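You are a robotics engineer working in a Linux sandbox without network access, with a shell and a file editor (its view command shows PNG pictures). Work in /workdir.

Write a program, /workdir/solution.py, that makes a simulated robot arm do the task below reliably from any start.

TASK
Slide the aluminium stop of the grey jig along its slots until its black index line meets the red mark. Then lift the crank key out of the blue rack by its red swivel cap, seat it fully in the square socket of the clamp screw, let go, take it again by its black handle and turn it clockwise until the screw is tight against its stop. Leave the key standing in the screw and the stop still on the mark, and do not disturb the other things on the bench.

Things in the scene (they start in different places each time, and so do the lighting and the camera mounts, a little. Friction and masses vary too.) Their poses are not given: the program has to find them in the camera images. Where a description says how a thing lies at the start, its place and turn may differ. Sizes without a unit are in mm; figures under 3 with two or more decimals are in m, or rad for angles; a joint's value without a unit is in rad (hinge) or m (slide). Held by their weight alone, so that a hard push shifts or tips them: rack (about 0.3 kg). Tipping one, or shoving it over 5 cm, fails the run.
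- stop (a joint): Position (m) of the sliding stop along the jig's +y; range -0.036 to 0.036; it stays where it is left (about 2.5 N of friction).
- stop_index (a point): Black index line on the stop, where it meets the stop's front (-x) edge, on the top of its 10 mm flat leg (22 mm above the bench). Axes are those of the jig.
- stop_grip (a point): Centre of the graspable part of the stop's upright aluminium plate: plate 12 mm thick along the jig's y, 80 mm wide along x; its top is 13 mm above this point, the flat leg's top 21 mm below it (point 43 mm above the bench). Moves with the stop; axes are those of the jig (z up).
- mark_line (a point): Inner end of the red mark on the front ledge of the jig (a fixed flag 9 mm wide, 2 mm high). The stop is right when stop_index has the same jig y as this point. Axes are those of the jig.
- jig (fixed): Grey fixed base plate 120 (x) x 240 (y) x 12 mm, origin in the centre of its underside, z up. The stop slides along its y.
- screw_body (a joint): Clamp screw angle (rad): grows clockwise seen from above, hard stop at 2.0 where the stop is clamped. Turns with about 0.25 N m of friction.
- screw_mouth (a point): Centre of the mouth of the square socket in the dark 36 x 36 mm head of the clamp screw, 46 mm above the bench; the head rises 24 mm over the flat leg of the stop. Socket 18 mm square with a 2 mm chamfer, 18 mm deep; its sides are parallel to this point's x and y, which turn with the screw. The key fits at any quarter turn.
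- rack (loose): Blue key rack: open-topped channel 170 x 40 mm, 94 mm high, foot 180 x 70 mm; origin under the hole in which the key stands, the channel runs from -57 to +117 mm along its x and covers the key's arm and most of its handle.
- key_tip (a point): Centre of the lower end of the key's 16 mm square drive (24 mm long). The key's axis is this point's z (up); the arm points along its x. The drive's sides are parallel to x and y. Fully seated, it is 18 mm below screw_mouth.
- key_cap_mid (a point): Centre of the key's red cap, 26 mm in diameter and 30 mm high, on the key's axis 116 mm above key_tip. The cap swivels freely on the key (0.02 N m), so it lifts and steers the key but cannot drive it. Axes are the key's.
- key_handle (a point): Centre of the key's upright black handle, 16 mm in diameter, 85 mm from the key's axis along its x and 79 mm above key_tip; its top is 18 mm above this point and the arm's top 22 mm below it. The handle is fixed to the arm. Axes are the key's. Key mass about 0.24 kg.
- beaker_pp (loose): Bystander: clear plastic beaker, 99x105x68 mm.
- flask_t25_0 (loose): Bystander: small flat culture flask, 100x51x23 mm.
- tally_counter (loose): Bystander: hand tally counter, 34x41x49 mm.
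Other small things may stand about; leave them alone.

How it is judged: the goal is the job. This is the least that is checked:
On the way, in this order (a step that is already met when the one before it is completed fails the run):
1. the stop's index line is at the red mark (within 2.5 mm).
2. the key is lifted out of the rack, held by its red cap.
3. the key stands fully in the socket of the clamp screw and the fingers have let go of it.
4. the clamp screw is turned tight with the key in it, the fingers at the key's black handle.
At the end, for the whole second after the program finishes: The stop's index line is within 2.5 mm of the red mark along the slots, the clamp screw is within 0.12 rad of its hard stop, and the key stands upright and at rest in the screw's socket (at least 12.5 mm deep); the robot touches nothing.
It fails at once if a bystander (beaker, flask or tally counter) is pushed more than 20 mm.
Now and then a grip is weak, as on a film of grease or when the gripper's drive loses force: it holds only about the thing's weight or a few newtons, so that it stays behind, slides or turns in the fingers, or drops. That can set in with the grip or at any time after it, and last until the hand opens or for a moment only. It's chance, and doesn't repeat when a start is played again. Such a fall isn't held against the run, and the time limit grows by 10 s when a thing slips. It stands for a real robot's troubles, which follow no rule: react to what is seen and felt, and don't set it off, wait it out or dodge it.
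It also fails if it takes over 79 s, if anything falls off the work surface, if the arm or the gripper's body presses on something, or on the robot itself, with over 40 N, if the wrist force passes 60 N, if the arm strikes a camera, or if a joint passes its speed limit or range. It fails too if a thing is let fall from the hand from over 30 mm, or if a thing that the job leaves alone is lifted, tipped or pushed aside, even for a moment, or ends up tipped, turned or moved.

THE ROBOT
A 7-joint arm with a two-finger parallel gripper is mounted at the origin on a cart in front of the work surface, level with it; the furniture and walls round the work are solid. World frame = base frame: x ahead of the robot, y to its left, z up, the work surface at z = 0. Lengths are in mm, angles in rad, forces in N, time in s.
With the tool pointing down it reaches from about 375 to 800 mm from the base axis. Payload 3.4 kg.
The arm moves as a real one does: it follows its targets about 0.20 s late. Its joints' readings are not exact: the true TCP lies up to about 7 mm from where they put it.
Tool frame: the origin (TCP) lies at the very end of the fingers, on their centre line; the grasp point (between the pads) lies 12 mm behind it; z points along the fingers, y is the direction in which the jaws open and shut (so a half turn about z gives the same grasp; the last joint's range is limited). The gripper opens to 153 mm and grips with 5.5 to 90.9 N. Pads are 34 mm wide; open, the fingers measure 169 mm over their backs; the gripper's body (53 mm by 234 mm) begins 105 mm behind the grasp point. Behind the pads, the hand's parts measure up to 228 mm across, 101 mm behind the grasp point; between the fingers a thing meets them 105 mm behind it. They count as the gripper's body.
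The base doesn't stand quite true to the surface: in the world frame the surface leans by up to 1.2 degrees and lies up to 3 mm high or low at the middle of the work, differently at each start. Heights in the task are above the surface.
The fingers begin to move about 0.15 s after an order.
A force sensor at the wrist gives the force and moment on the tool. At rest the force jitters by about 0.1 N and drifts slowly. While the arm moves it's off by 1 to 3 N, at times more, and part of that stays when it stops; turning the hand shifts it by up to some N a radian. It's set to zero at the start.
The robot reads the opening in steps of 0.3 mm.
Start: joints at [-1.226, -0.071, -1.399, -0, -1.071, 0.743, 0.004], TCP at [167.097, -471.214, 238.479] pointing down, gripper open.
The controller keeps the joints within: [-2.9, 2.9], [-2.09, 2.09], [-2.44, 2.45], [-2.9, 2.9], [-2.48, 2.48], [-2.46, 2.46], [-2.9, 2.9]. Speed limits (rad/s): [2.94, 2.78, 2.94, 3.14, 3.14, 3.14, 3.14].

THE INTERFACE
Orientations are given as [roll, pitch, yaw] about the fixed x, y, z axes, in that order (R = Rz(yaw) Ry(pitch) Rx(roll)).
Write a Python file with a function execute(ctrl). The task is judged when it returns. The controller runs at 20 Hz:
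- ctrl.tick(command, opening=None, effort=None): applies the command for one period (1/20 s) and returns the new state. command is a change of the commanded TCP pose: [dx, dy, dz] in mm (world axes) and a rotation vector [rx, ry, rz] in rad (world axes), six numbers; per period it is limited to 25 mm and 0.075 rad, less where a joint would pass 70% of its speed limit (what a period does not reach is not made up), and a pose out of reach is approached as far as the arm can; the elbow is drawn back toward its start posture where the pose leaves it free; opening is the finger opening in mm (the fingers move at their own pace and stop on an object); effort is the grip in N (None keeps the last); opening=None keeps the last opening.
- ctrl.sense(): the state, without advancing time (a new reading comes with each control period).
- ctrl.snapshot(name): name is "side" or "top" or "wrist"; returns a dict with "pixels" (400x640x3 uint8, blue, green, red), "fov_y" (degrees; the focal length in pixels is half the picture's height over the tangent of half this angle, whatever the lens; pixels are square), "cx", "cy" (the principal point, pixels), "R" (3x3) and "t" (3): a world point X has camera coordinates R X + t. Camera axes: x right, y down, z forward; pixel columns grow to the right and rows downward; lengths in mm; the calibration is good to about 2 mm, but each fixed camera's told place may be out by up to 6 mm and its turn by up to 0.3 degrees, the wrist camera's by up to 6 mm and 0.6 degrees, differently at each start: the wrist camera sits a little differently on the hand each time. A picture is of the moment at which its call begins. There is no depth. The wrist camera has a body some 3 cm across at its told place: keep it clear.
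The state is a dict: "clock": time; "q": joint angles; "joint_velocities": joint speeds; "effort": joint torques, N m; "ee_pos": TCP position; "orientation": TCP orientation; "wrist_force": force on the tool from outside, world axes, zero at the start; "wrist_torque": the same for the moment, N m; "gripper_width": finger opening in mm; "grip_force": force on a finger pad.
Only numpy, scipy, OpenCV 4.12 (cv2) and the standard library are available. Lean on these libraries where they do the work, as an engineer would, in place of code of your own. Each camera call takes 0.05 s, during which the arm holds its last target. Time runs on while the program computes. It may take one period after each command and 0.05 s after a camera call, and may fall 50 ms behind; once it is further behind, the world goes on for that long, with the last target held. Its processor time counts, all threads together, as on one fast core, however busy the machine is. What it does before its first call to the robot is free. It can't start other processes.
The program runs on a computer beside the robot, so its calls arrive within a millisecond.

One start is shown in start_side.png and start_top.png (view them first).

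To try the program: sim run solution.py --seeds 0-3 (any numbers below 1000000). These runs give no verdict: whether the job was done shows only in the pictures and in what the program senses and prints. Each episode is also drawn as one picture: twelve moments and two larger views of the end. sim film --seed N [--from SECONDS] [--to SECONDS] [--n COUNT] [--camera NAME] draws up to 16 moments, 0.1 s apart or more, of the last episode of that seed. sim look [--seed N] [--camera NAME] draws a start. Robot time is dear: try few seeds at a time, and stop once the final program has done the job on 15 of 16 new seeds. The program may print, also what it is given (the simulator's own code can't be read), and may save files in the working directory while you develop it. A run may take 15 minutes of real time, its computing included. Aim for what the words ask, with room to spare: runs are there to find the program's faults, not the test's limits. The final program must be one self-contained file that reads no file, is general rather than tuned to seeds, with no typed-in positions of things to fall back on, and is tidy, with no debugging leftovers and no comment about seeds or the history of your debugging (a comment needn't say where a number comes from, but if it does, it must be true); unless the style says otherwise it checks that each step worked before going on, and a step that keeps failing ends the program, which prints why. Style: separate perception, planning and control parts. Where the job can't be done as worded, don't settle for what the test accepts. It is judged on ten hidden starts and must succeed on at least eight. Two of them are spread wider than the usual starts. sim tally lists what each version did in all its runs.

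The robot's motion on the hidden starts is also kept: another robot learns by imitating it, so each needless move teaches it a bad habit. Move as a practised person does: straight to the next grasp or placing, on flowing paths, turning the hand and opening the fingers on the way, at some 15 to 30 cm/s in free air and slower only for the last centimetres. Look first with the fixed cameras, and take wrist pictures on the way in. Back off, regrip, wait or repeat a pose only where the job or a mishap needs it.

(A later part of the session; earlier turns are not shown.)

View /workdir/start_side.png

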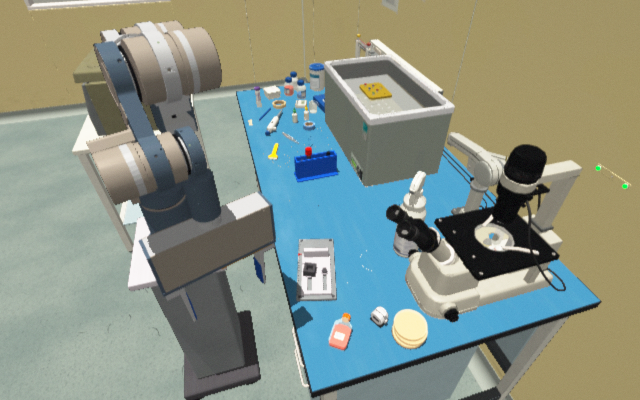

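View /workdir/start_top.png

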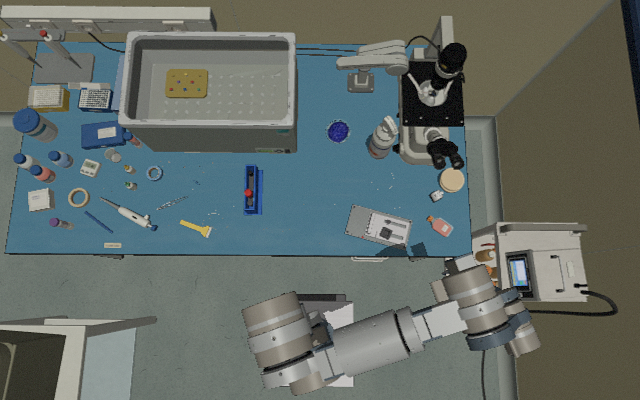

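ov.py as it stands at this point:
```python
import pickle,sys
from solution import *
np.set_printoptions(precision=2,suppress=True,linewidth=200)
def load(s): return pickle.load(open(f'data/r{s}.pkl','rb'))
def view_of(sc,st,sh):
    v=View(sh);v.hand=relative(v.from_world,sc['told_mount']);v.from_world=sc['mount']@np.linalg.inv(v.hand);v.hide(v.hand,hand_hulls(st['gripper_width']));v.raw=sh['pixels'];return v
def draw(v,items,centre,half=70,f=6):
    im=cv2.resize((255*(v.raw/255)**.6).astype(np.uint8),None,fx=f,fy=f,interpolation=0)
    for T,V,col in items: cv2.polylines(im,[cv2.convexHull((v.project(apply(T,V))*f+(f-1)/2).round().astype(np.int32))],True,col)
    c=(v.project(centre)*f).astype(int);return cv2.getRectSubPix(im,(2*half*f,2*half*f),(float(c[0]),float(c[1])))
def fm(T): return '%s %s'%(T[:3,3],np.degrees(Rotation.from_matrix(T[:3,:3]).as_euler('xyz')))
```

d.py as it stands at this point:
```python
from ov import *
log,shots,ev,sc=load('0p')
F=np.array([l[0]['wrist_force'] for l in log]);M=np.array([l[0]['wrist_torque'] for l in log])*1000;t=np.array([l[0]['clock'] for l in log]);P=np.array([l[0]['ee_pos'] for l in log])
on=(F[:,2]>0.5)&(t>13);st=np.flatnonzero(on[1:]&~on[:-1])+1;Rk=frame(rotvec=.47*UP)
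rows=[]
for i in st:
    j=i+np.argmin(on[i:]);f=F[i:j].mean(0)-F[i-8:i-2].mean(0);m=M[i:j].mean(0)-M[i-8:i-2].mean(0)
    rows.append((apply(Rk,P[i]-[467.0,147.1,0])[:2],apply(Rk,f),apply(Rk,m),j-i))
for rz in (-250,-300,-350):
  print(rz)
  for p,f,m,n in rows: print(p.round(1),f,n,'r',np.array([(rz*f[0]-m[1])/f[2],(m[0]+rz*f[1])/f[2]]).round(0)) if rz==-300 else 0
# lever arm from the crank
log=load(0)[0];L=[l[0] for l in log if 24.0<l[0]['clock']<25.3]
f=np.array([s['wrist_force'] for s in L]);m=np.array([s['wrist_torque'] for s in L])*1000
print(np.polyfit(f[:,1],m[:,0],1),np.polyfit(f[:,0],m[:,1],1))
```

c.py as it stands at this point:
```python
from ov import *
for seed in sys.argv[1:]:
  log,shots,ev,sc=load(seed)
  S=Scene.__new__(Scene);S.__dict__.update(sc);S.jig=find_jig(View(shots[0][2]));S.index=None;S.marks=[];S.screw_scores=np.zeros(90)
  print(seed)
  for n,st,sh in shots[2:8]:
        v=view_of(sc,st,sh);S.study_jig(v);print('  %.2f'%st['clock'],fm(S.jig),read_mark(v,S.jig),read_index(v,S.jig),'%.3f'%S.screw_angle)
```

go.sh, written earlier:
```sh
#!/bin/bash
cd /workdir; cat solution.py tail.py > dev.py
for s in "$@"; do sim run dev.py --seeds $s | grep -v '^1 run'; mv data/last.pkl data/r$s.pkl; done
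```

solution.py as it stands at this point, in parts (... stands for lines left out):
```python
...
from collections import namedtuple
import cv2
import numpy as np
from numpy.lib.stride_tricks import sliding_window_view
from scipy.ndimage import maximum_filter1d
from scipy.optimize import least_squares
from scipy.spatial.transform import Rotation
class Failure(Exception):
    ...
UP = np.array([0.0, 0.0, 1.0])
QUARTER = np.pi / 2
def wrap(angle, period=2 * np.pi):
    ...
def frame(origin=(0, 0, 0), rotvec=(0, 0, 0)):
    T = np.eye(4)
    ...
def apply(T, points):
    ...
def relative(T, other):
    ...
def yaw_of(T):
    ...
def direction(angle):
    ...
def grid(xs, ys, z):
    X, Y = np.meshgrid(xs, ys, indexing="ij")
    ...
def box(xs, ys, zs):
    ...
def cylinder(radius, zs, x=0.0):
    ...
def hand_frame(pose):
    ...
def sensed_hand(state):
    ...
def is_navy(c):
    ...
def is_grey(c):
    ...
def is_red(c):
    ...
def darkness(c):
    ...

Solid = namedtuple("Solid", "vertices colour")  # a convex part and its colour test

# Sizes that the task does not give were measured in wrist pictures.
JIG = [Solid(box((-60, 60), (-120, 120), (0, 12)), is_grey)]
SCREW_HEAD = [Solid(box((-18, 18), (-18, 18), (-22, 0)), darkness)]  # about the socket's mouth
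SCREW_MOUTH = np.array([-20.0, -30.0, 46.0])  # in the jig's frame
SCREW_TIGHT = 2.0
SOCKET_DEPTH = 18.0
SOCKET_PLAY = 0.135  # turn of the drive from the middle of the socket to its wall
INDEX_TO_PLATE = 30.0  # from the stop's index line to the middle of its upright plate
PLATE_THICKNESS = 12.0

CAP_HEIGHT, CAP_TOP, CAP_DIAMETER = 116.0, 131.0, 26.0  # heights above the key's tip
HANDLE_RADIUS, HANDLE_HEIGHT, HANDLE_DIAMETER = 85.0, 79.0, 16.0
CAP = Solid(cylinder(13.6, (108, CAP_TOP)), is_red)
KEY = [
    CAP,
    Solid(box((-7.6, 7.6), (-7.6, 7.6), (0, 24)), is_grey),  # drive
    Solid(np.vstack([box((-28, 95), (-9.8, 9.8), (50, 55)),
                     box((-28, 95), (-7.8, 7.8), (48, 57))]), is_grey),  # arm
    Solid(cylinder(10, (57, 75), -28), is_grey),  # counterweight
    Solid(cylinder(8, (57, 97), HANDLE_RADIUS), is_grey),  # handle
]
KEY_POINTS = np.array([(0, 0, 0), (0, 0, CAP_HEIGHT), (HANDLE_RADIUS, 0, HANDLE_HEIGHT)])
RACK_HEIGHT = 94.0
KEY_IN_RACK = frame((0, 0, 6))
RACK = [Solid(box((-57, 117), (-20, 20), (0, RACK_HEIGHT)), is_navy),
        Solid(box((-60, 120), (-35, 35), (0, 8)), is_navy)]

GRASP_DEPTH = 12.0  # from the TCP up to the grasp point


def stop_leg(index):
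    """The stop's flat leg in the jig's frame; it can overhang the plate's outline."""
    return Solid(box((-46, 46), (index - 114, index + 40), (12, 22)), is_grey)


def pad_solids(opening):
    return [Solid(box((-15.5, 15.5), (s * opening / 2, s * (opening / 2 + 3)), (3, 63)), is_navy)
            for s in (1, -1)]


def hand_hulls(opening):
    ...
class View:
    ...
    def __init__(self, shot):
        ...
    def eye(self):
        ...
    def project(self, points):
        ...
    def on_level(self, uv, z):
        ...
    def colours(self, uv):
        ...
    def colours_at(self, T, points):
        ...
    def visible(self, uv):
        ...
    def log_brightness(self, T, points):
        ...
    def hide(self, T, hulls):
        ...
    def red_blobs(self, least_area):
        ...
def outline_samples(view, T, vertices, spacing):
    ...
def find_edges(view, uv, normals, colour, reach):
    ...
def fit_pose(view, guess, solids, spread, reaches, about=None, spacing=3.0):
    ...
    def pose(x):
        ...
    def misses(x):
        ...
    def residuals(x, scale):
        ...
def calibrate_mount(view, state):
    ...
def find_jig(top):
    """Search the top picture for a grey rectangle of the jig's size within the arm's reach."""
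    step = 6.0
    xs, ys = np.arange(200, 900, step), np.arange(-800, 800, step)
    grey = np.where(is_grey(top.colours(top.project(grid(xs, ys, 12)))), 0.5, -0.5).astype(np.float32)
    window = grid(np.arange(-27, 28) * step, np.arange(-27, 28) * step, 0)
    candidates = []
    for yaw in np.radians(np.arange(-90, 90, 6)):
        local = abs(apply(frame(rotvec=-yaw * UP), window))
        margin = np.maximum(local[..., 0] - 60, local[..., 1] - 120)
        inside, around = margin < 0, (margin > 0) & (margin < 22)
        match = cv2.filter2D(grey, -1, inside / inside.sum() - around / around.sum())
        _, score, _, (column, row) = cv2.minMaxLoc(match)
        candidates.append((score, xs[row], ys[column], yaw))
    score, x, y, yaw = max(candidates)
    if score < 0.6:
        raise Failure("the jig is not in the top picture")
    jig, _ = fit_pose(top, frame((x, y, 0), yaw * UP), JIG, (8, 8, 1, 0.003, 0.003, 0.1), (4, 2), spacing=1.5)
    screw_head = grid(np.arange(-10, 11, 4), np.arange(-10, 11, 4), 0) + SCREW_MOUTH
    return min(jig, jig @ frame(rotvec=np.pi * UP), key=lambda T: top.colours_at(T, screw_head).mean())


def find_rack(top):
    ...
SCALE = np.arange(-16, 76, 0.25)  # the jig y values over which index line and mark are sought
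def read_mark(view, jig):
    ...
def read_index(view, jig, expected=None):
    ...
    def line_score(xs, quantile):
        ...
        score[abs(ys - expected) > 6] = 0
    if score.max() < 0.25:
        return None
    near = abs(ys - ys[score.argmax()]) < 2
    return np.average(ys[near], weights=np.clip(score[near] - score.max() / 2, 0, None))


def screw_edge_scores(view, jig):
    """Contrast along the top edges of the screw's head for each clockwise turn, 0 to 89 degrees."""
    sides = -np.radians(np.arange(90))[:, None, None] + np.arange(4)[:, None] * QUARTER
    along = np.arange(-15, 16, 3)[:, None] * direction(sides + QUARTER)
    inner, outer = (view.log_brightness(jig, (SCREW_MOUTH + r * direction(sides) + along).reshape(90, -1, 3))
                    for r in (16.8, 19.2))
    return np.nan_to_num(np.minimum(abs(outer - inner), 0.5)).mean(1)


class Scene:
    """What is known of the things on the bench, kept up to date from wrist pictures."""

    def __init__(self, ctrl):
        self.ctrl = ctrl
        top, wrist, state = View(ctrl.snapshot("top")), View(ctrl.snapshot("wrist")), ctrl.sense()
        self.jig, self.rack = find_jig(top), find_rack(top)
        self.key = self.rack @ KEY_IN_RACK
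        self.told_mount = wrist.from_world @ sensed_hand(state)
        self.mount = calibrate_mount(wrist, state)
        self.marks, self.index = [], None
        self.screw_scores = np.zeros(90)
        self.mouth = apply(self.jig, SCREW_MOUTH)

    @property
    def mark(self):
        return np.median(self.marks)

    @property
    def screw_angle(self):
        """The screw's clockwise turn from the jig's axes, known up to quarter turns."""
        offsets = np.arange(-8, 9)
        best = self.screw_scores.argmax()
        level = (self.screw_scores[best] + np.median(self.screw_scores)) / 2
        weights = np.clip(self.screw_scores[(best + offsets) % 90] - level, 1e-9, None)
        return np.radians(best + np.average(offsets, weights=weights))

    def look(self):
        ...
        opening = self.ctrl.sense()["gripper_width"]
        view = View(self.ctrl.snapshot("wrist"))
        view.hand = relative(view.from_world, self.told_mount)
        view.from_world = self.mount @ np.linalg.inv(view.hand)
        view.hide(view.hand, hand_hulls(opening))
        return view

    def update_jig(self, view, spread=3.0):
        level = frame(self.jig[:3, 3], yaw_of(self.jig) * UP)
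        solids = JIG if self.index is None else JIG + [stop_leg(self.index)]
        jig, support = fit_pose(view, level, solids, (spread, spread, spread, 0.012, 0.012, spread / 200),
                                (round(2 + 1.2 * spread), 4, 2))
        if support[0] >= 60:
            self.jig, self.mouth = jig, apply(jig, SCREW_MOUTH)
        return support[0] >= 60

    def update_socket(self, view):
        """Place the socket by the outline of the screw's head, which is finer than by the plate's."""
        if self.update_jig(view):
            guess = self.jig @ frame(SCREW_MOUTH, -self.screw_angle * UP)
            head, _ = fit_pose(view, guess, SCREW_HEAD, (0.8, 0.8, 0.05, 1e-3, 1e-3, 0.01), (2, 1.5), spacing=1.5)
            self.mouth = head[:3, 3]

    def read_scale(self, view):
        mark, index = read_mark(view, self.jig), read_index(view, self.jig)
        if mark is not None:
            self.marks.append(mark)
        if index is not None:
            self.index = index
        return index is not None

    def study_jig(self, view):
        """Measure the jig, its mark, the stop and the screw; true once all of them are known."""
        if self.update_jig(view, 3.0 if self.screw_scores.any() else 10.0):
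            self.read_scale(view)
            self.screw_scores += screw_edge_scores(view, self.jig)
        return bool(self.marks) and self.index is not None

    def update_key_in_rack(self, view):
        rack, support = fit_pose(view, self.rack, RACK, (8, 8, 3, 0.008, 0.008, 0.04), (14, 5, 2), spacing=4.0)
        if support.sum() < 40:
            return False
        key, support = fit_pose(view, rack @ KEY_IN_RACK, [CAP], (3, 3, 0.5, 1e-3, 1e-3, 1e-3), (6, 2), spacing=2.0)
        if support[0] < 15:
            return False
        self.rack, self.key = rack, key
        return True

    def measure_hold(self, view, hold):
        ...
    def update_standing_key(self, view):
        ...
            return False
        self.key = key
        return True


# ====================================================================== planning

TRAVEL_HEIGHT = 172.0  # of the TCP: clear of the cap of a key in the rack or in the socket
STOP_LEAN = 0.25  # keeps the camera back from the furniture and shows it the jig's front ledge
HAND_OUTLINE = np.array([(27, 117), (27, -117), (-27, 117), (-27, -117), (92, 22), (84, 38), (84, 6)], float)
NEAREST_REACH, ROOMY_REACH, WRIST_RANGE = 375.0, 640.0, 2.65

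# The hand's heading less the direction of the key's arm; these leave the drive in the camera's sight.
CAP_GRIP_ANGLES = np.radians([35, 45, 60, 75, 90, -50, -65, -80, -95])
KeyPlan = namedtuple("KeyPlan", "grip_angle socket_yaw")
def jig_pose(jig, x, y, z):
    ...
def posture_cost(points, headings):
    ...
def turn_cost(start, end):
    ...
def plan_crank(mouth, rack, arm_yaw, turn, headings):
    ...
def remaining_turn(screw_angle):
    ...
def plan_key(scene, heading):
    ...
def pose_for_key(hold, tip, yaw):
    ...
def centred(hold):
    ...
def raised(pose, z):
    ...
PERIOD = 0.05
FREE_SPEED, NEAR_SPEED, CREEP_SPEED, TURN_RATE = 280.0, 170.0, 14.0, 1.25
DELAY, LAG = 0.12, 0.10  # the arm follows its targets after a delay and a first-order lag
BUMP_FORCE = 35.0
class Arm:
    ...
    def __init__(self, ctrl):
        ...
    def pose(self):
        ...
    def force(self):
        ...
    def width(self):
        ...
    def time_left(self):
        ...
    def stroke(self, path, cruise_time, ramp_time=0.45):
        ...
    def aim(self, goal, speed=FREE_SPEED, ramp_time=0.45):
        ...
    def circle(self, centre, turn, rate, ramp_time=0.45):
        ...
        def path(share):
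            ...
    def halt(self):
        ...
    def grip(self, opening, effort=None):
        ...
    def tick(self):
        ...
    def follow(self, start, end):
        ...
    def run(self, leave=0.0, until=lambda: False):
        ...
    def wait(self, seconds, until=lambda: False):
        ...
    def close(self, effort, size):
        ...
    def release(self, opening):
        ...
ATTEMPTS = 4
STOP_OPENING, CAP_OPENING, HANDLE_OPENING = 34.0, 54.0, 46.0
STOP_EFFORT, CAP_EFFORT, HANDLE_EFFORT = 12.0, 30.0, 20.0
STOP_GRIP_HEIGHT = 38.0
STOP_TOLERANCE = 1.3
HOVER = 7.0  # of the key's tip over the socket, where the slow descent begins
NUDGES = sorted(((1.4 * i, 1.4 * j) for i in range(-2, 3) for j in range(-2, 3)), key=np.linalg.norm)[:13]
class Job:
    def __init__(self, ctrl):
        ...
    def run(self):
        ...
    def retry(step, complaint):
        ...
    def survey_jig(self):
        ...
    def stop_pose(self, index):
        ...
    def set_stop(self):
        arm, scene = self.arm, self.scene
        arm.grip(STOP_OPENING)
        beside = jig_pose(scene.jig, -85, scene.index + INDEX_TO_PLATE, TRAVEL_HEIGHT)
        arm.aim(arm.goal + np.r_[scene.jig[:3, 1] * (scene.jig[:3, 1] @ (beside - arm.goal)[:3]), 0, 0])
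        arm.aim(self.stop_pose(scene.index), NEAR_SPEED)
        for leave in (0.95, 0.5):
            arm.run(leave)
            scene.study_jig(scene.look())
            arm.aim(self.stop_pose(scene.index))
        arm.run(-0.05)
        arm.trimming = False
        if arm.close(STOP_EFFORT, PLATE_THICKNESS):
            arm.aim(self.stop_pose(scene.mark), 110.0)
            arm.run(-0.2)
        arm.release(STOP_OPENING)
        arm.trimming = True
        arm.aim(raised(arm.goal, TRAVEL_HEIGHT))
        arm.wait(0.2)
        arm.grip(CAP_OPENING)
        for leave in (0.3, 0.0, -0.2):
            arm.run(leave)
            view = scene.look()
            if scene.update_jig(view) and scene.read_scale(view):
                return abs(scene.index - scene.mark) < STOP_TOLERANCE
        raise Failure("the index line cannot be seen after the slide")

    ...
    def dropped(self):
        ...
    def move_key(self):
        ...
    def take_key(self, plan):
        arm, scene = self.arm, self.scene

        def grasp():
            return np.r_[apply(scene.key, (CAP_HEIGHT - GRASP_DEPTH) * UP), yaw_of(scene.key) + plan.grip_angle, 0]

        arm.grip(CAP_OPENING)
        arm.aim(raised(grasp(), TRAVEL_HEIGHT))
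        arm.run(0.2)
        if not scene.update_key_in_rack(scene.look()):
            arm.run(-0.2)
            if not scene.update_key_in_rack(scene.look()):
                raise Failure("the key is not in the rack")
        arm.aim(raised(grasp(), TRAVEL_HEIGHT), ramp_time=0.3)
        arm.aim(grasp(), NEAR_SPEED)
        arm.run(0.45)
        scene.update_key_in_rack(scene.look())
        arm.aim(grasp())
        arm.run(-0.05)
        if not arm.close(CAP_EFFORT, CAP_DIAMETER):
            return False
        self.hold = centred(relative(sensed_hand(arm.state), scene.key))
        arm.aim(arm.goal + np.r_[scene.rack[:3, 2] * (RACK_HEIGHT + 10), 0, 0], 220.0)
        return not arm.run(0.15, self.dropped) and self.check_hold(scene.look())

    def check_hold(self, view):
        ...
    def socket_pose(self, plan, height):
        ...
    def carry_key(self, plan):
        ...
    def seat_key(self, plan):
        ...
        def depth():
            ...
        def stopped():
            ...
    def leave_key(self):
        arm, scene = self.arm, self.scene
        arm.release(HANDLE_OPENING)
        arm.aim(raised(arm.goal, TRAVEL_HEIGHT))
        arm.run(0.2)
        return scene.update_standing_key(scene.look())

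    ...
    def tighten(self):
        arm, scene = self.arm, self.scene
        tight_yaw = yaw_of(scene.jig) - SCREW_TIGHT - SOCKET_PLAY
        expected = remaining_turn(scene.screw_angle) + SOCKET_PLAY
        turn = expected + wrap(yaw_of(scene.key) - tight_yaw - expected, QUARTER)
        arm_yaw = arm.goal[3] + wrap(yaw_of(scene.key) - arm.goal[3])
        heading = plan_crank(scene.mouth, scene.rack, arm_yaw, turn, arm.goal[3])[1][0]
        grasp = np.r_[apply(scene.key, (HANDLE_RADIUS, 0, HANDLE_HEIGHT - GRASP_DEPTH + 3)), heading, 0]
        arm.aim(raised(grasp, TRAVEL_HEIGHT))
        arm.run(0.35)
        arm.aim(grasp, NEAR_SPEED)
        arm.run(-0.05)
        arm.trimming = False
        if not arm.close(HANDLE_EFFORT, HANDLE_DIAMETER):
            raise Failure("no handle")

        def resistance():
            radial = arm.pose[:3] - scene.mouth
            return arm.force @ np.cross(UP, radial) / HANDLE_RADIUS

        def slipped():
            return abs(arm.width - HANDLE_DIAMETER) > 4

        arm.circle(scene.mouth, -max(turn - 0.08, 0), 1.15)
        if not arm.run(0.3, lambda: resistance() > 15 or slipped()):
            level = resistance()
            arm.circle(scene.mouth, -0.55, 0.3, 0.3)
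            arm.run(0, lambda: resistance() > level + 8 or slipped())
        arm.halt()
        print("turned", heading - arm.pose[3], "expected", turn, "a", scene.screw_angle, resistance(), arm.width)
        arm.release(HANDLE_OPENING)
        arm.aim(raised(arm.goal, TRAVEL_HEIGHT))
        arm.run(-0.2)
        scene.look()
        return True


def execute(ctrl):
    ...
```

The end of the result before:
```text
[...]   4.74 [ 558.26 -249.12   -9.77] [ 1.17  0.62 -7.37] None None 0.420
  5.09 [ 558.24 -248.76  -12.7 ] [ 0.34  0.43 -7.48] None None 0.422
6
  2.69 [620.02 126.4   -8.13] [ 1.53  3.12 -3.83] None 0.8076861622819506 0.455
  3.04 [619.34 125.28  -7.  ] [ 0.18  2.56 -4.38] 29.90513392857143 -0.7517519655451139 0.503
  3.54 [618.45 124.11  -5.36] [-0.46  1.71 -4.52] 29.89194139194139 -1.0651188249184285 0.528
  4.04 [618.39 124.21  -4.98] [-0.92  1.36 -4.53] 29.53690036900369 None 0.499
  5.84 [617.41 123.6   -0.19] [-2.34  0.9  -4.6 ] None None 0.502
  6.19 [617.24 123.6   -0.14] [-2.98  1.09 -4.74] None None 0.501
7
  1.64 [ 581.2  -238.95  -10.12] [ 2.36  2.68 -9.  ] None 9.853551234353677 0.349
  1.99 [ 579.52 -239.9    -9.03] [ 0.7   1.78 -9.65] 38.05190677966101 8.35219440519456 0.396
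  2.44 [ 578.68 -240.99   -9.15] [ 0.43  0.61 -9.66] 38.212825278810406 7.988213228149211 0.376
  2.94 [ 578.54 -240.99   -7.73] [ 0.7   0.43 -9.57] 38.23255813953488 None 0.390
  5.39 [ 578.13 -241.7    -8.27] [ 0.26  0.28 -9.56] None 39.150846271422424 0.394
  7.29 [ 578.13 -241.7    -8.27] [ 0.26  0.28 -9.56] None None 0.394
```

```bash
cd /workdir; cat > d.py <<'E'
from ov import *
ims=[]
for seed,k,idx in ((6,7,-1),(6,3,-1),(4,4,11),(7,2,9)):
  log,shots,ev,sc=load(seed)
  S=Scene.__new__(Scene);S.__dict__.update(sc);S.jig=find_jig(View(shots[0][2]));S.index=idx
  n,st,sh=shots[k];v=view_of(sc,st,sh);S.update_jig(v,10);S.update_jig(v);print(fm(S.jig))
  im=cv2.resize(sh['pixels'],None,fx=5,fy=5,interpolation=0)
  for sol in JIG+[stop_leg(idx)]:
    cv2.polylines(im,[cv2.convexHull((v.project(apply(S.jig,sol.vertices))*5+2).round().astype(np.int32))],True,(0,255,255))
    p,nn=outline_samples(v,S.jig,sol.vertices,3);e,ok=find_edges(v,v.project(apply(S.jig,p)),nn,is_grey,2)
    for q in e[ok]: cv2.circle(im,tuple((q*5+2).round().astype(int)),2,(0,0,255),-1)
  c=v.project(S.jig[:3,3])*5;ims.append(cv2.getRectSubPix(im,(1050,700),(float(c[0]),float(c[1]))))
cv2.imwrite('m.png',np.vstack([np.hstack(ims[:2]),np.hstack(ims[2:])]))
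E
python3 d.py
```

View /workdir/m.png

```text
[617.23 123.59  -0.03] [-2.93  1.1  -4.74]
[619.16 124.96  -6.47] [ 0.54  2.64 -4.26]
[608.82  91.81  -5.41] [ -1.33   1.24 -14.63]
[ 581.19 -238.94  -10.12] [ 2.35  2.65 -9.  ]
```

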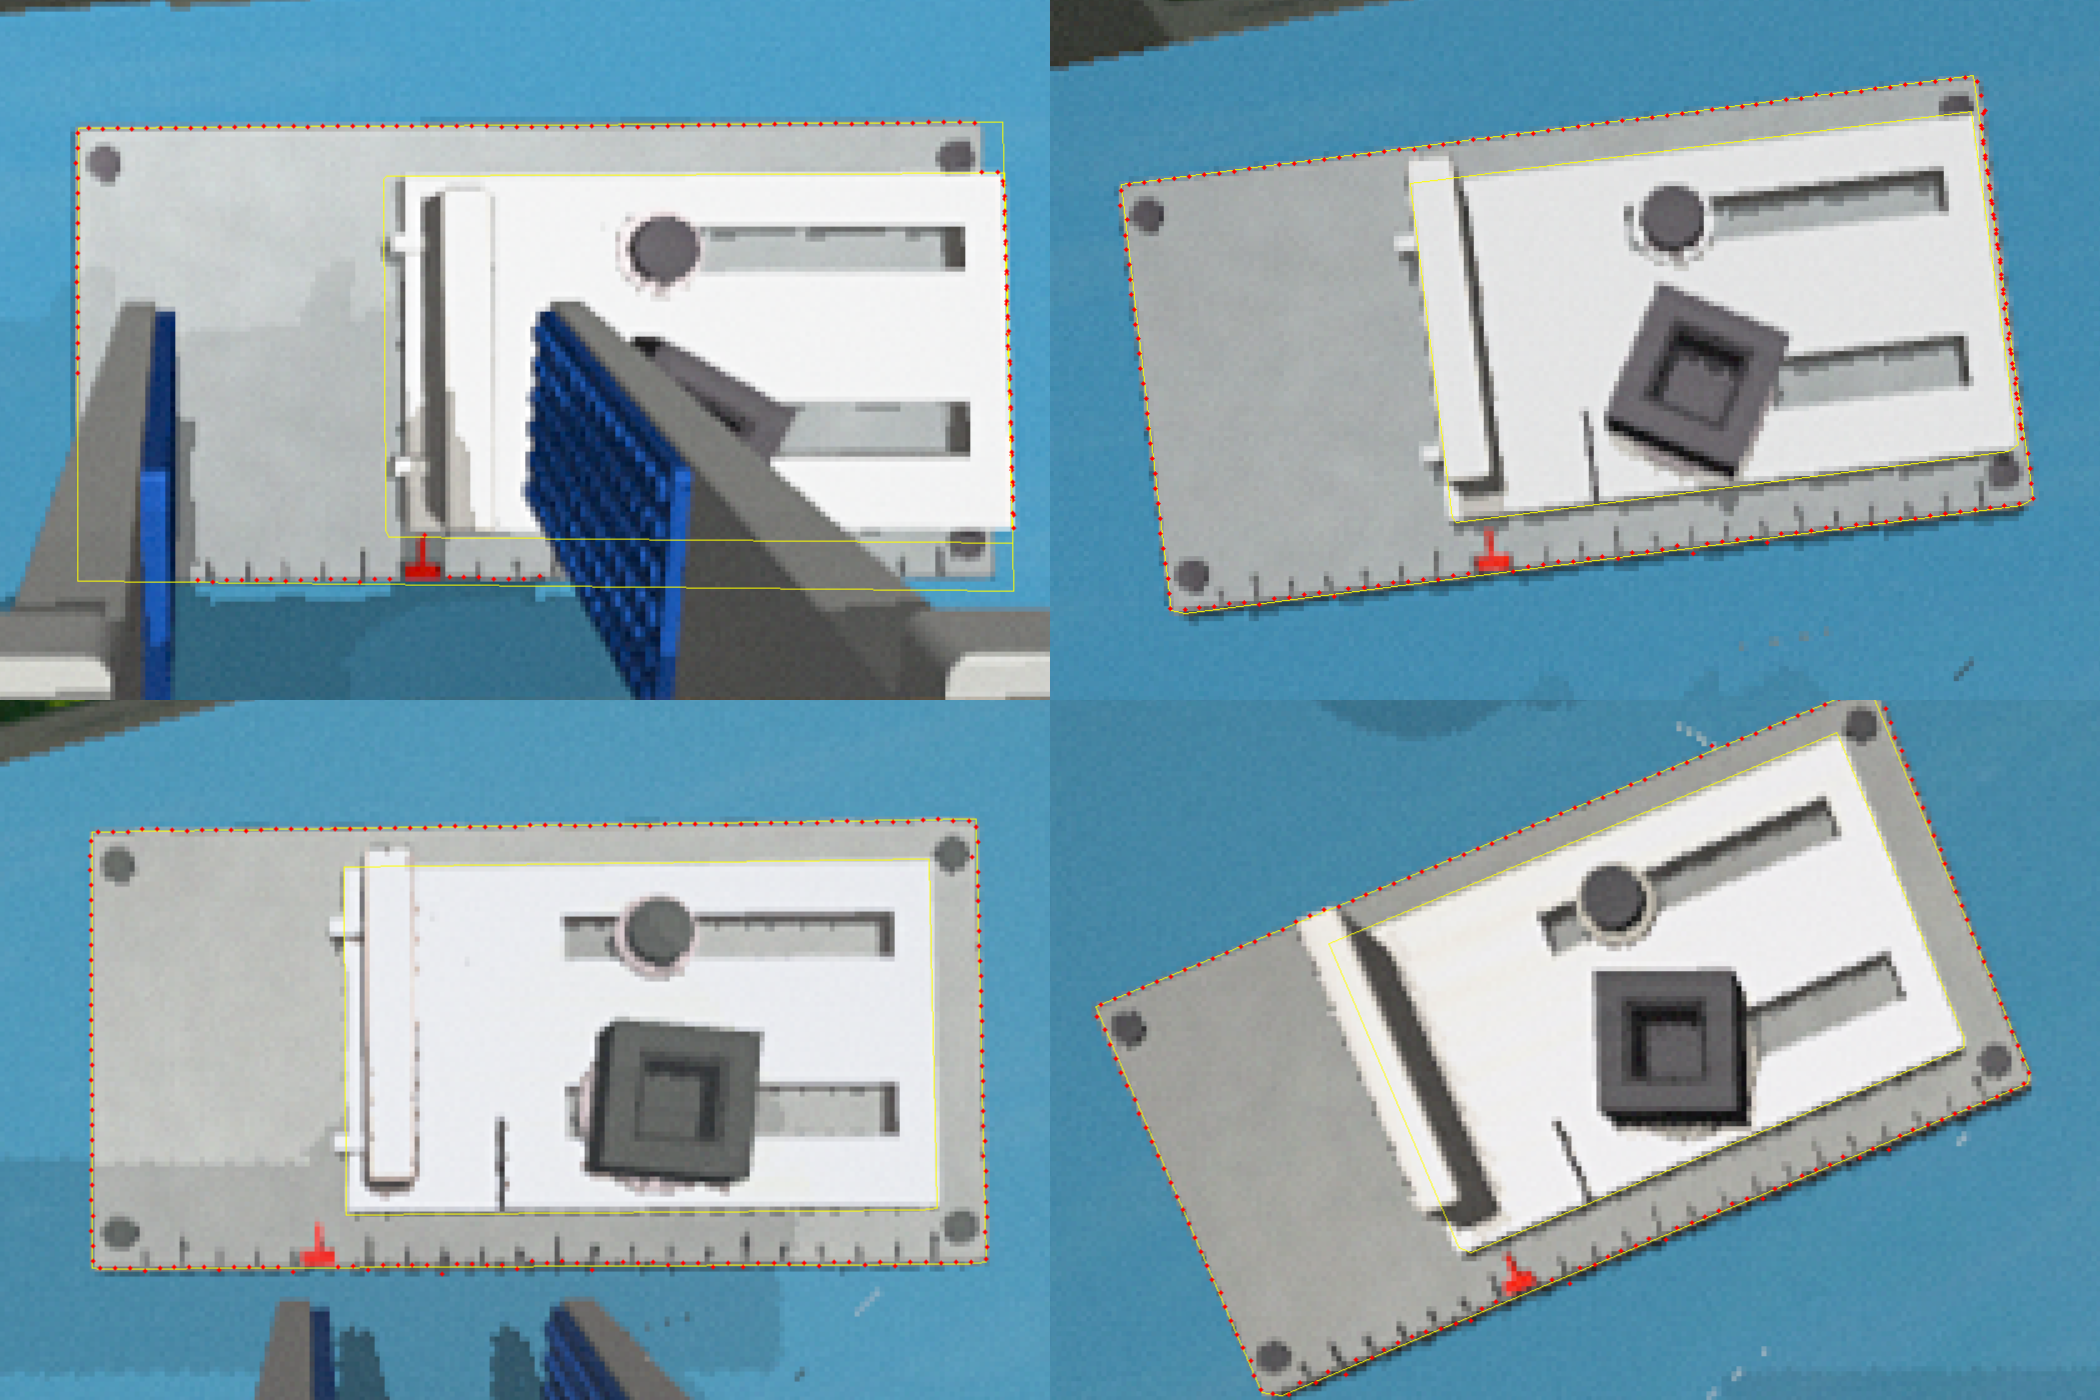

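```bash
cd /workdir; cat > d.py <<'E'
from ov import *
Vs=[];Js=[];As=[];names=[]
for seed in range(8):
  log,shots,ev,sc=load(seed)
  S=Scene.__new__(Scene);S.__dict__.update(sc);S.jig=find_jig(View(shots[0][2]));S.index=None;S.marks=[];S.screw_scores=np.zeros(90)
  a=[.177,.118,.21,.43,.108,.42,.5,.39][seed]
  for n,st,sh in shots[2:6]:
    v=view_of(sc,st,sh);S.study_jig(v)
    v.hide(S.jig,[box((-46,46),(S.index-116,S.index-108),(12,22))])
    Vs.append(v);Js.append(S.jig);As.append(a);names.append((seed,round(st['clock'],1)))
def model(p,a): return [(box((-60-p[0],60+p[0]),(-120-p[0],120+p[0]),(p[1],p[2])),is_grey),(apply(frame((p[3],p[4],0),-a*UP),box((-p[5],p[5]),(-p[5],p[5]),(p[6],46))),darkness)]+[(cylinder(p[7],(12,p[10]))+(i*p[8],j*p[9],0),darkness) for i in(1,-1) for j in (1,-1)]
p=np.array([0,0,12,-20,-30,18,24,4.7,50.5,112,13.]);NP=len(p);p0=p.copy()
from scipy.sparse import lil_matrix
for it in range(3):
    obs=[]
    for i,v in enumerate(Vs):
        for j,(V,col) in enumerate(model(p,As[i])):
            pts,nn=outline_samples(v,Js[i],V,3 if j==0 else 1.5);uv,ok=find_edges(v,v.project(apply(Js[i],pts)),nn,col,1.5)
            w=np.linalg.lstsq(np.c_[V,np.ones(len(V))].T,np.c_[pts,np.ones(len(pts))].T,rcond=None)[0].T
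            obs.append((i,j,w[ok],uv[ok],nn[ok]))
    def res(x):
        o=[];last=-1
        for i,j,w,uv,nn in obs:
            if i!=last: y=x[NP+7*i:NP+7*i+7];m=model(x,As[i]+y[6]/100);T=Js[i]@frame(y[:3],y[3:6]/100);last=i
            o.append(((Vs[i].project(apply(T,w@m[j][0]))-uv)*nn).sum(1))
        return np.concatenate(o+[x[NP:]*.02,(x[:NP]-p0)*.1])
    n=sum(len(o[2]) for o in obs);N=NP+7*len(Vs);sp=lil_matrix((n+N,N));k=0
    for i,j,w,_,_ in obs: sp[k:k+len(w),:NP]=1;sp[k:k+len(w),NP+7*i:NP+7*i+7]=1;k+=len(w)
    for q in range(N): sp[n+q,(q+NP)%N]=1
    r=least_squares(res,np.r_[p,np.zeros(7*len(Vs))],loss='cauchy',f_scale=.4,max_nfev=25,jac_sparsity=sp,x_scale='jac');p=r.x[:NP]
    for i in range(len(Vs)): y=r.x[NP+7*i:NP+7*i+7];Js[i]=Js[i]@frame(y[:3],y[3:6]/100);As[i]+=y[6]/100
    print(p,np.median(abs(r.fun)))
for n,J,a,v in zip(names,Js,As,Vs): print(n,fm(J),'%.3f'%a,read_mark(v,J),read_index(v,J))
E
python3 d.py
```

```text
[ -0.13   8.05  12.03 -20.3  -30.43  18.28  25.12   4.57  50.36 112.62  13.11] 0.14760471426153493
[ -0.19   9.73  12.04 -20.23 -30.41  18.25  25.16   4.6   50.32 112.5   13.24] 0.13909257959012272
[ -0.25  10.5   12.   -20.19 -30.37  18.23  25.17   4.6   50.28 112.42  13.24] 0.13456541732381713
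(0, 2.7) [494.76 172.42   0.18] [  0.32   0.71 -16.79] 0.179 55.73148148148149 4.818217449133013
(0, 3.1) [495.04 171.08   0.72] [  0.46   0.53 -16.77] 0.180 56.19537037037037 4.914333920303156
(0, 3.5) [495.33 170.54   0.92] [  0.14   0.74 -16.81] 0.179 55.799212598425186 4.4744265944940835
(0, 4.0) [495.13 170.81   1.18] [  0.29   0.8  -16.79] 0.175 None 4.641693235153296
(1, 1.7) [ 544.5  -111.79   -3.99] [ 0.19  1.44 15.19] 0.131 53.26642335766424 2.2537699930566717
(1, 2.1) [ 544.43 -112.79   -5.  ] [ 0.32  1.57 15.3 ] 0.123 53.51799242424243 2.273932650629639
(1, 2.1) [ 544.49 -112.9    -5.36] [ 0.32  1.59 15.33] 0.116 53.5 2.1732400514252674
(1, 2.5) [ 544.56 -113.69   -5.66] [ 0.48  1.43 15.39] 0.121 53.78571428571428 2.298121856697394
(2, 3.0) [533.36 243.67  -1.97] [  0.66   0.98 -14.13] 0.221 47.12211538461539 7.174594495448415
(2, 3.4) [533.78 242.85  -1.75] [  0.65   0.81 -14.15] 0.231 47.26562499999999 6.953141905376347
(2, 3.8) [533.82 241.61  -0.52] [  0.73   0.52 -14.19] 0.233 47.19476744186047 6.83739603033102
(2, 4.3) [533.55 241.06  -1.4 ] [  0.51   1.3  -14.21] 0.234 47.2202868852459 None
(3, 1.4) [ 543.48 -246.5    -7.85] [ 0.7  -0.52  2.68] 0.413 41.30357142857142 6.567216996630904
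(3, 1.8) [ 543.03 -247.5    -8.77] [ 0.65 -0.37  2.7 ] 0.420 41.482007575757585 6.424536544439379
(3, 2.3) [ 542.59 -248.56   -8.96] [ 0.44 -0.5   2.75] 0.420 41.52131782945736 6.301264560992034
(3, 2.8) [ 542.61 -249.41   -8.41] [ 0.59 -0.44  2.74] 0.414 41.5 None
(4, 2.6) [608.13  94.04  -4.89] [ -0.43   1.33 -14.45] 0.106 58.98437499999999 11.092130399692179
(4, 3.0) [608.19  92.62  -4.3 ] [ -0.62   1.31 -14.49] 0.100 59.05223880597015 11.00626291977278
(4, 3.5) [608.38  91.77  -3.73] [ -0.72   1.33 -14.51] 0.107 59.003831417624525 10.660114217060105
(4, 4.0) [608.28  91.89  -3.24] [ -0.68   1.3  -14.47] 0.104 None None
(5, 1.5) [ 559.69 -245.7    -9.78] [ 1.28  0.87 -7.51] 0.403 50.087765957446805 4.055577759189907
(5, 1.9) [ 559.16 -246.73  -10.36] [ 1.01  1.07 -7.53] 0.406 49.9808394160584 3.729562220340138
(5, 2.4) [ 558.82 -247.78  -10.62] [ 1.16  1.06 -7.47] 0.406 None 3.7423447164199843
(5, 2.9) [ 558.88 -248.4    -9.91] [ 1.09  0.81 -7.4 ] 0.405 50.46125461254613 None
(6, 2.7) [618.49 126.69  -5.4 ] [ 0.22  1.52 -4.38] 0.504 29.62592592592593 -0.6306731225923657
(6, 3.0) [618.49 125.2   -5.19] [ 0.3   1.51 -4.35] 0.504 29.91071428571429 -0.5833751896004783
(6, 3.5) [618.36 124.23  -4.53] [-0.14  1.58 -4.44] 0.510 30.017592592592592 -0.8988552897404557
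(6, 4.0) [618.3  124.14  -3.71] [-0.09  1.49 -4.43] 0.512 30.124999999999996 None
(7, 1.6) [ 579.44 -238.65   -7.62] [ 1.29  0.37 -9.61] 0.367 38.44708029197081 8.896447214392294
(7, 2.0) [ 578.77 -239.81   -7.58] [ 0.93  0.55 -9.63] 0.374 38.27003816793893 8.48231181912249
(7, 2.4) [ 578.48 -240.96   -7.84] [ 0.85  0.46 -9.6 ] 0.371 38.48161764705882 8.36686891121212
(7, 2.9) [ 578.51 -241.06   -6.67] [ 1.08  0.4  -9.55] 0.370 38.5 None
```

```bash
cd /workdir; python3 - <<'E'
s=open('solution.py').read()
def rep(a,b):
    global s
    assert s.count(a)==1,(a,s.count(a)); s=s.replace(a,b)
a=s.index("JIG = [");b=s.index("SCREW_TIGHT =")
s=s[:a]+'''PLATE = Solid(box((-59.8, 59.8), (-119.8, 119.8), (10, 12)), is_grey)  # its sides do not show as grey
BOLTS = [Solid(cylinder(4.6, (12, 13)) + (x, y, 0), darkness) for x in (-50.3, 50.3) for y in (-112.4, 112.4)]
SCREW_HEAD = Solid(box((-18.2, 18.2), (-18.2, 18.2), (-21, 0)), darkness)  # about the socket's mouth
SCREW_MOUTH = np.array([-20.2, -30.3, 46.0])  # in the jig's frame
'''+s[b:]
a=s.index("def stop_leg");b=s.index("def pad_solids")
s=s[:a]+'''def leg_end(index):
    """The end of the stop's flat leg in the jig's frame; it can overhang the plate's outline."""
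    return box((-46, 46), (index - 116, index - 108), (12, 22))


'''+s[b:]
rep("yaw * UP), JIG, (8","yaw * UP), [PLATE], (8")
a=s.index("def screw_edge_scores");b=s.index("class Scene")
s=s[:a]+'''def find_screw_angle(view, jig):
    """The clockwise turn of the screw's head from the jig's axes, up to quarter turns."""
    turns = np.radians(np.arange(0, 90, 2))
    sides = -turns[:, None, None] + np.arange(4)[:, None] * QUARTER
    along = np.arange(-15, 16, 3)[:, None] * direction(sides + QUARTER)
    inner, outer = (view.log_brightness(jig, (SCREW_MOUTH + r * direction(sides) + along).reshape(len(turns), -1, 3))
                    for r in (16, 20))
    return turns[np.nan_to_num(np.minimum(abs(outer - inner), 0.5)).mean(1).argmax()]


def fit_screw_head(view, jig, angle, spread):
    """The frame of the socket's mouth, from the outline of the screw's head, and the outline's support."""
    head, support = fit_pose(view, jig @ frame(SCREW_MOUTH, -angle * UP), [SCREW_HEAD],
                             (spread, spread, 0.05, 1e-3, 1e-3, spread / 15), (2 * spread + 1, 1.5), spacing=1.5)
    return head, support[0]


'''+s[b:]
rep("        self.screw_scores = np.zeros(90)\n","        self.screw_angles = []\n")
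a=s.index("    @property\n    def screw_angle");b=s.index("    def look(")
s=s[:a]+'''    @property
    def screw_angle(self):
        return np.median(self.screw_angles)

'''+s[b:]
a=s.index("    def update_jig");b=s.index("    def update_key_in_rack")
s=s[:a]+'''    def update_jig(self, view, spread=3.0):
        solids, reaches = [PLATE], (14, 5, 2)
        if self.screw_angles:
            head = apply(frame(SCREW_MOUTH, -self.screw_angle * UP), SCREW_HEAD.vertices)
            solids, reaches = [PLATE, Solid(head, darkness), *BOLTS], (5, 2.5, 1.5)
        if self.index is not None:
            view.hide(self.jig, [leg_end(self.index)])
        jig, support = fit_pose(view, self.jig, solids, (spread, spread, spread, 0.01, 0.01, spread / 200), reaches)
        if support[0] >= 50:
            self.jig, self.mouth = jig, apply(jig, SCREW_MOUTH)
        return support[0] >= 50

    def update_socket(self, view):
        if self.update_jig(view):
            self.mouth = fit_screw_head(view, self.jig, self.screw_angle, 0.5)[0][:3, 3]

    def read_scale(self, view, expected=None):
        """Note the mark and the index line; true if the line was seen."""
        mark, index = read_mark(view, self.jig), read_index(view, self.jig, expected)
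        if mark is not None:
            self.marks.append(mark)
        if index is not None:
            self.index = index
        return index is not None

    def study_jig(self, view):
        """Measure the jig, its mark, the stop and the screw; true once all of them are known."""
        if self.update_jig(view, 3.0 if self.screw_angles else 10.0):
            self.read_scale(view, self.index)
            angle = self.screw_angle if self.screw_angles else find_screw_angle(view, self.jig)
            head, support = fit_screw_head(view, self.jig, angle, 1.0)
            if support >= 40:
                self.screw_angles.append(angle + wrap(-yaw_of(relative(self.jig, head)) - angle))
        return bool(self.marks and self.screw_angles) and self.index is not None

'''+s[b:]
rep('''            arm.run(-0.2)
        arm.release(STOP_OPENING)''','''            arm.run(-0.2)
            scene.index = scene.mark
        arm.release(STOP_OPENING)''')
rep("(8, 8, 3, 0.008","(8, 8, 7, 0.008")
# heights relative to the things
rep("TRAVEL_HEIGHT = 172.0  # of the TCP: clear of the cap of a key in the rack or in the socket","TRAVEL_HEIGHT = 175.0  # of the TCP over the bench: clear of the cap of a key in the rack or the socket")
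s=s.replace("raised(arm.goal, TRAVEL_HEIGHT)","raised(arm.goal, scene.jig[2, 3] + TRAVEL_HEIGHT)").replace("raised(grasp, TRAVEL_HEIGHT)","raised(grasp, arm.goal[2])").replace("raised(grasp(), TRAVEL_HEIGHT)","raised(grasp(), arm.goal[2])")
open('solution.py','w').write(s)
E
cat > c.py <<'E'
from ov import *
import time
for seed in sys.argv[1:]:
  log,shots,ev,sc=load(seed)
  S=Scene.__new__(Scene);S.__dict__.update(sc);S.jig=find_jig(View(shots[0][2]));S.index=None;S.marks=[];S.screw_angles=[]
  print(seed)
  for n,st,sh in shots[2:6]:
        t=time.process_time();v=view_of(sc,st,sh);S.study_jig(v);print('  %.2f'%st['clock'],fm(S.jig),np.array(S.marks[-1:]),'%.1f'%S.index,np.array(S.screw_angles[-1:])*10,'%.3f'%(time.process_time()-t))
E
OMP_NUM_THREADS=1 python3 c.py 1 3 4 6 7; ./go.sh 3 5 6 8 9 10
```

```text
1
  1.74 [ 542.54 -112.35   -2.88] [-0.21 -1.92 14.97] [] 2.1 [1.27] 0.020
  2.09 [ 543.73 -113.06   -4.31] [-0.31 -0.24 14.94] [53.34] 1.9 [1.14] 0.019
  2.14 [ 544.48 -112.92   -5.52] [ 0.23  1.19 15.29] [53.5] 2.1 [1.14] 0.018
  2.49 [ 544.55 -113.72   -5.61] [ 0.44  1.47 15.38] [53.8] 2.3 [1.2] 0.015
3
  1.43 [ 543.3  -246.55   -7.7 ] [ 0.62 -0.62  2.65] [41.3] 6.5 [4.13] 0.015
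  1.78 [ 543.01 -247.49   -8.69] [ 0.63 -0.15  2.7 ] [41.45] 6.4 [4.2] 0.016
  2.28 [ 542.55 -248.6    -8.94] [ 0.49 -0.4   2.75] [41.54] 6.4 [4.19] 0.017
  2.78 [ 542.59 -249.46   -8.52] [ 0.61 -0.35  2.74] [41.52] 6.4 [4.15] 0.017
4
  2.64 [608.43  93.92  -5.86] [  0.1    1.36 -14.3 ] [59.45] 11.7 [1.07] 0.017
  2.99 [608.24  92.59  -4.53] [ -0.5    1.41 -14.45] [59.18] 11.1 [1.] 0.019
  3.49 [608.37  91.78  -3.67] [ -0.63   1.48 -14.5 ] [59.04] 10.7 [1.07] 0.019
  3.99 [608.24  91.87  -3.26] [ -0.6    1.41 -14.47] [59.04] 10.7 [1.04] 0.018
6
  2.69 [618.46 126.25  -5.27] [ 0.53  1.73 -4.29] [30.06] -0.1 [5.06] 0.017
  3.04 [618.47 125.16  -5.11] [ 0.32  1.75 -4.35] [29.95] -0.5 [5.06] 0.017
  3.54 [618.35 124.22  -4.61] [-0.07  1.74 -4.43] [30.02] -0.8 [5.1] 0.016
  4.04 [618.31 124.1   -3.86] [-0.1   1.57 -4.44] [30.14] -0.8 [5.12] 0.017
7
  1.64 [ 579.4 -238.8   -7.4] [ 1.32  0.8  -9.55] [38.5] 9.0 [3.67] 0.013
  1.99 [ 578.78 -239.82   -7.59] [ 0.97  0.76 -9.61] [38.25] 8.5 [3.74] 0.015
  2.44 [ 578.46 -241.     -7.87] [ 0.92  0.6  -9.6 ] [38.53] 8.4 [3.72] 0.015
  2.94 [ 578.5  -241.08   -6.74] [ 1.11  0.52 -9.55] [38.54] 8.4 [3.7] 0.016
seed 3: ran (20.09 s, 0.09 s of it while the program computed)
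  peaks (forces smoothed over 0.04 s; joint_speed as a share of its limit): {'wrist_N': 13.87, 'joint_speed': 0.41}
  printed:
    nudge (0.0, 0.0) 18.385892617136854 [-0.91 -0.38  5.49]
    turned 1.8556671367200128 expected 1.716181989538231 a 0.41572283117876985 11.84623507628797 15.84
seed 3 drawn, picture: /workdir/pics/film_31_3.png
seed 5: ran (21.43 s, 0.08 s of it while the program computed)
  peaks (forces smoothed over 0.04 s; joint_speed as a share of its limit): {'wrist_N': 14.8, 'joint_speed': 0.42}
  printed:
    nudge (0.0, 0.0) 18.234694403067707 [-0.38 -0.77  6.88]
    turned 1.894868928782623 expected 1.7402176631002932 a 0.40546136446256165 11.763686728097655 15.84
seed 5 drawn, picture: /workdir/pics/film_32_5.png
seed 6: ran (22.64 s, 0.09 s of it while the program computed)
  peaks (forces smoothed over 0.04 s; joint_speed as a share of its limit): {'wrist_N': 12.47, 'joint_speed': 0.53}
  printed:
    nudge (0.0, 0.0) 17.980252984372264 [-0.48  0.18  3.57]
    turned 1.8016230895451602 expected 1.633551619921846 a 0.5067199442800367 8.491155701072366 15.552
seed 6 drawn, picture: /workdir/pics/film_33_6.png
seed 8: ran (22.08 s, 0.08 s of it while the program computed)
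  peaks (forces smoothed over 0.04 s; joint_speed as a share of its limit): {'wrist_N': 12.96, 'joint_speed': 0.47}
  printed:
    nudge (0.0, 0.0) 17.7098526294795 [0.39 0.47 8.57]
    turned 2.0346483028002806 expected 1.7766913227832828 a 0.36145860894230775 11.554232848974154 15.552
seed 8 drawn, picture: /workdir/pics/film_34_8.png
seed 9: ran (19.74 s, 0.09 s of it while the program computed)
  peaks (forces smoothed over 0.04 s; joint_speed as a share of its limit): {'wrist_N': 12.79, 'joint_speed': 0.32}
  printed:
    nudge (0.0, 0.0) 19.0527882022677 [-0.64  0.15  3.75]
    turned 2.1114455629518716 expected 1.959415475329293 a 0.18076472586903478 11.546822813962004 15.552
seed 9 drawn, picture: /workdir/pics/film_35_9.png
seed 10: ran (25.49 s, 0.09 s of it while the program computed)
  peaks (forces smoothed over 0.04 s; joint_speed as a share of its limit): {'wrist_N': 12.65, 'joint_speed': 0.56}
  printed:
    nudge (0.0, 0.0) 1.133367704210002 [-0.79  0.5   1.43]
    nudge (-1.4, 0.0) 18.457999031880433 [-1.02 -0.64  6.86]
    turned 2.251688857686223 expected 2.053777528117539 a 0.08352975643264318 11.138077520217792 15.84
seed 10 drawn, picture: /workdir/pics/film_36_10.png
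```

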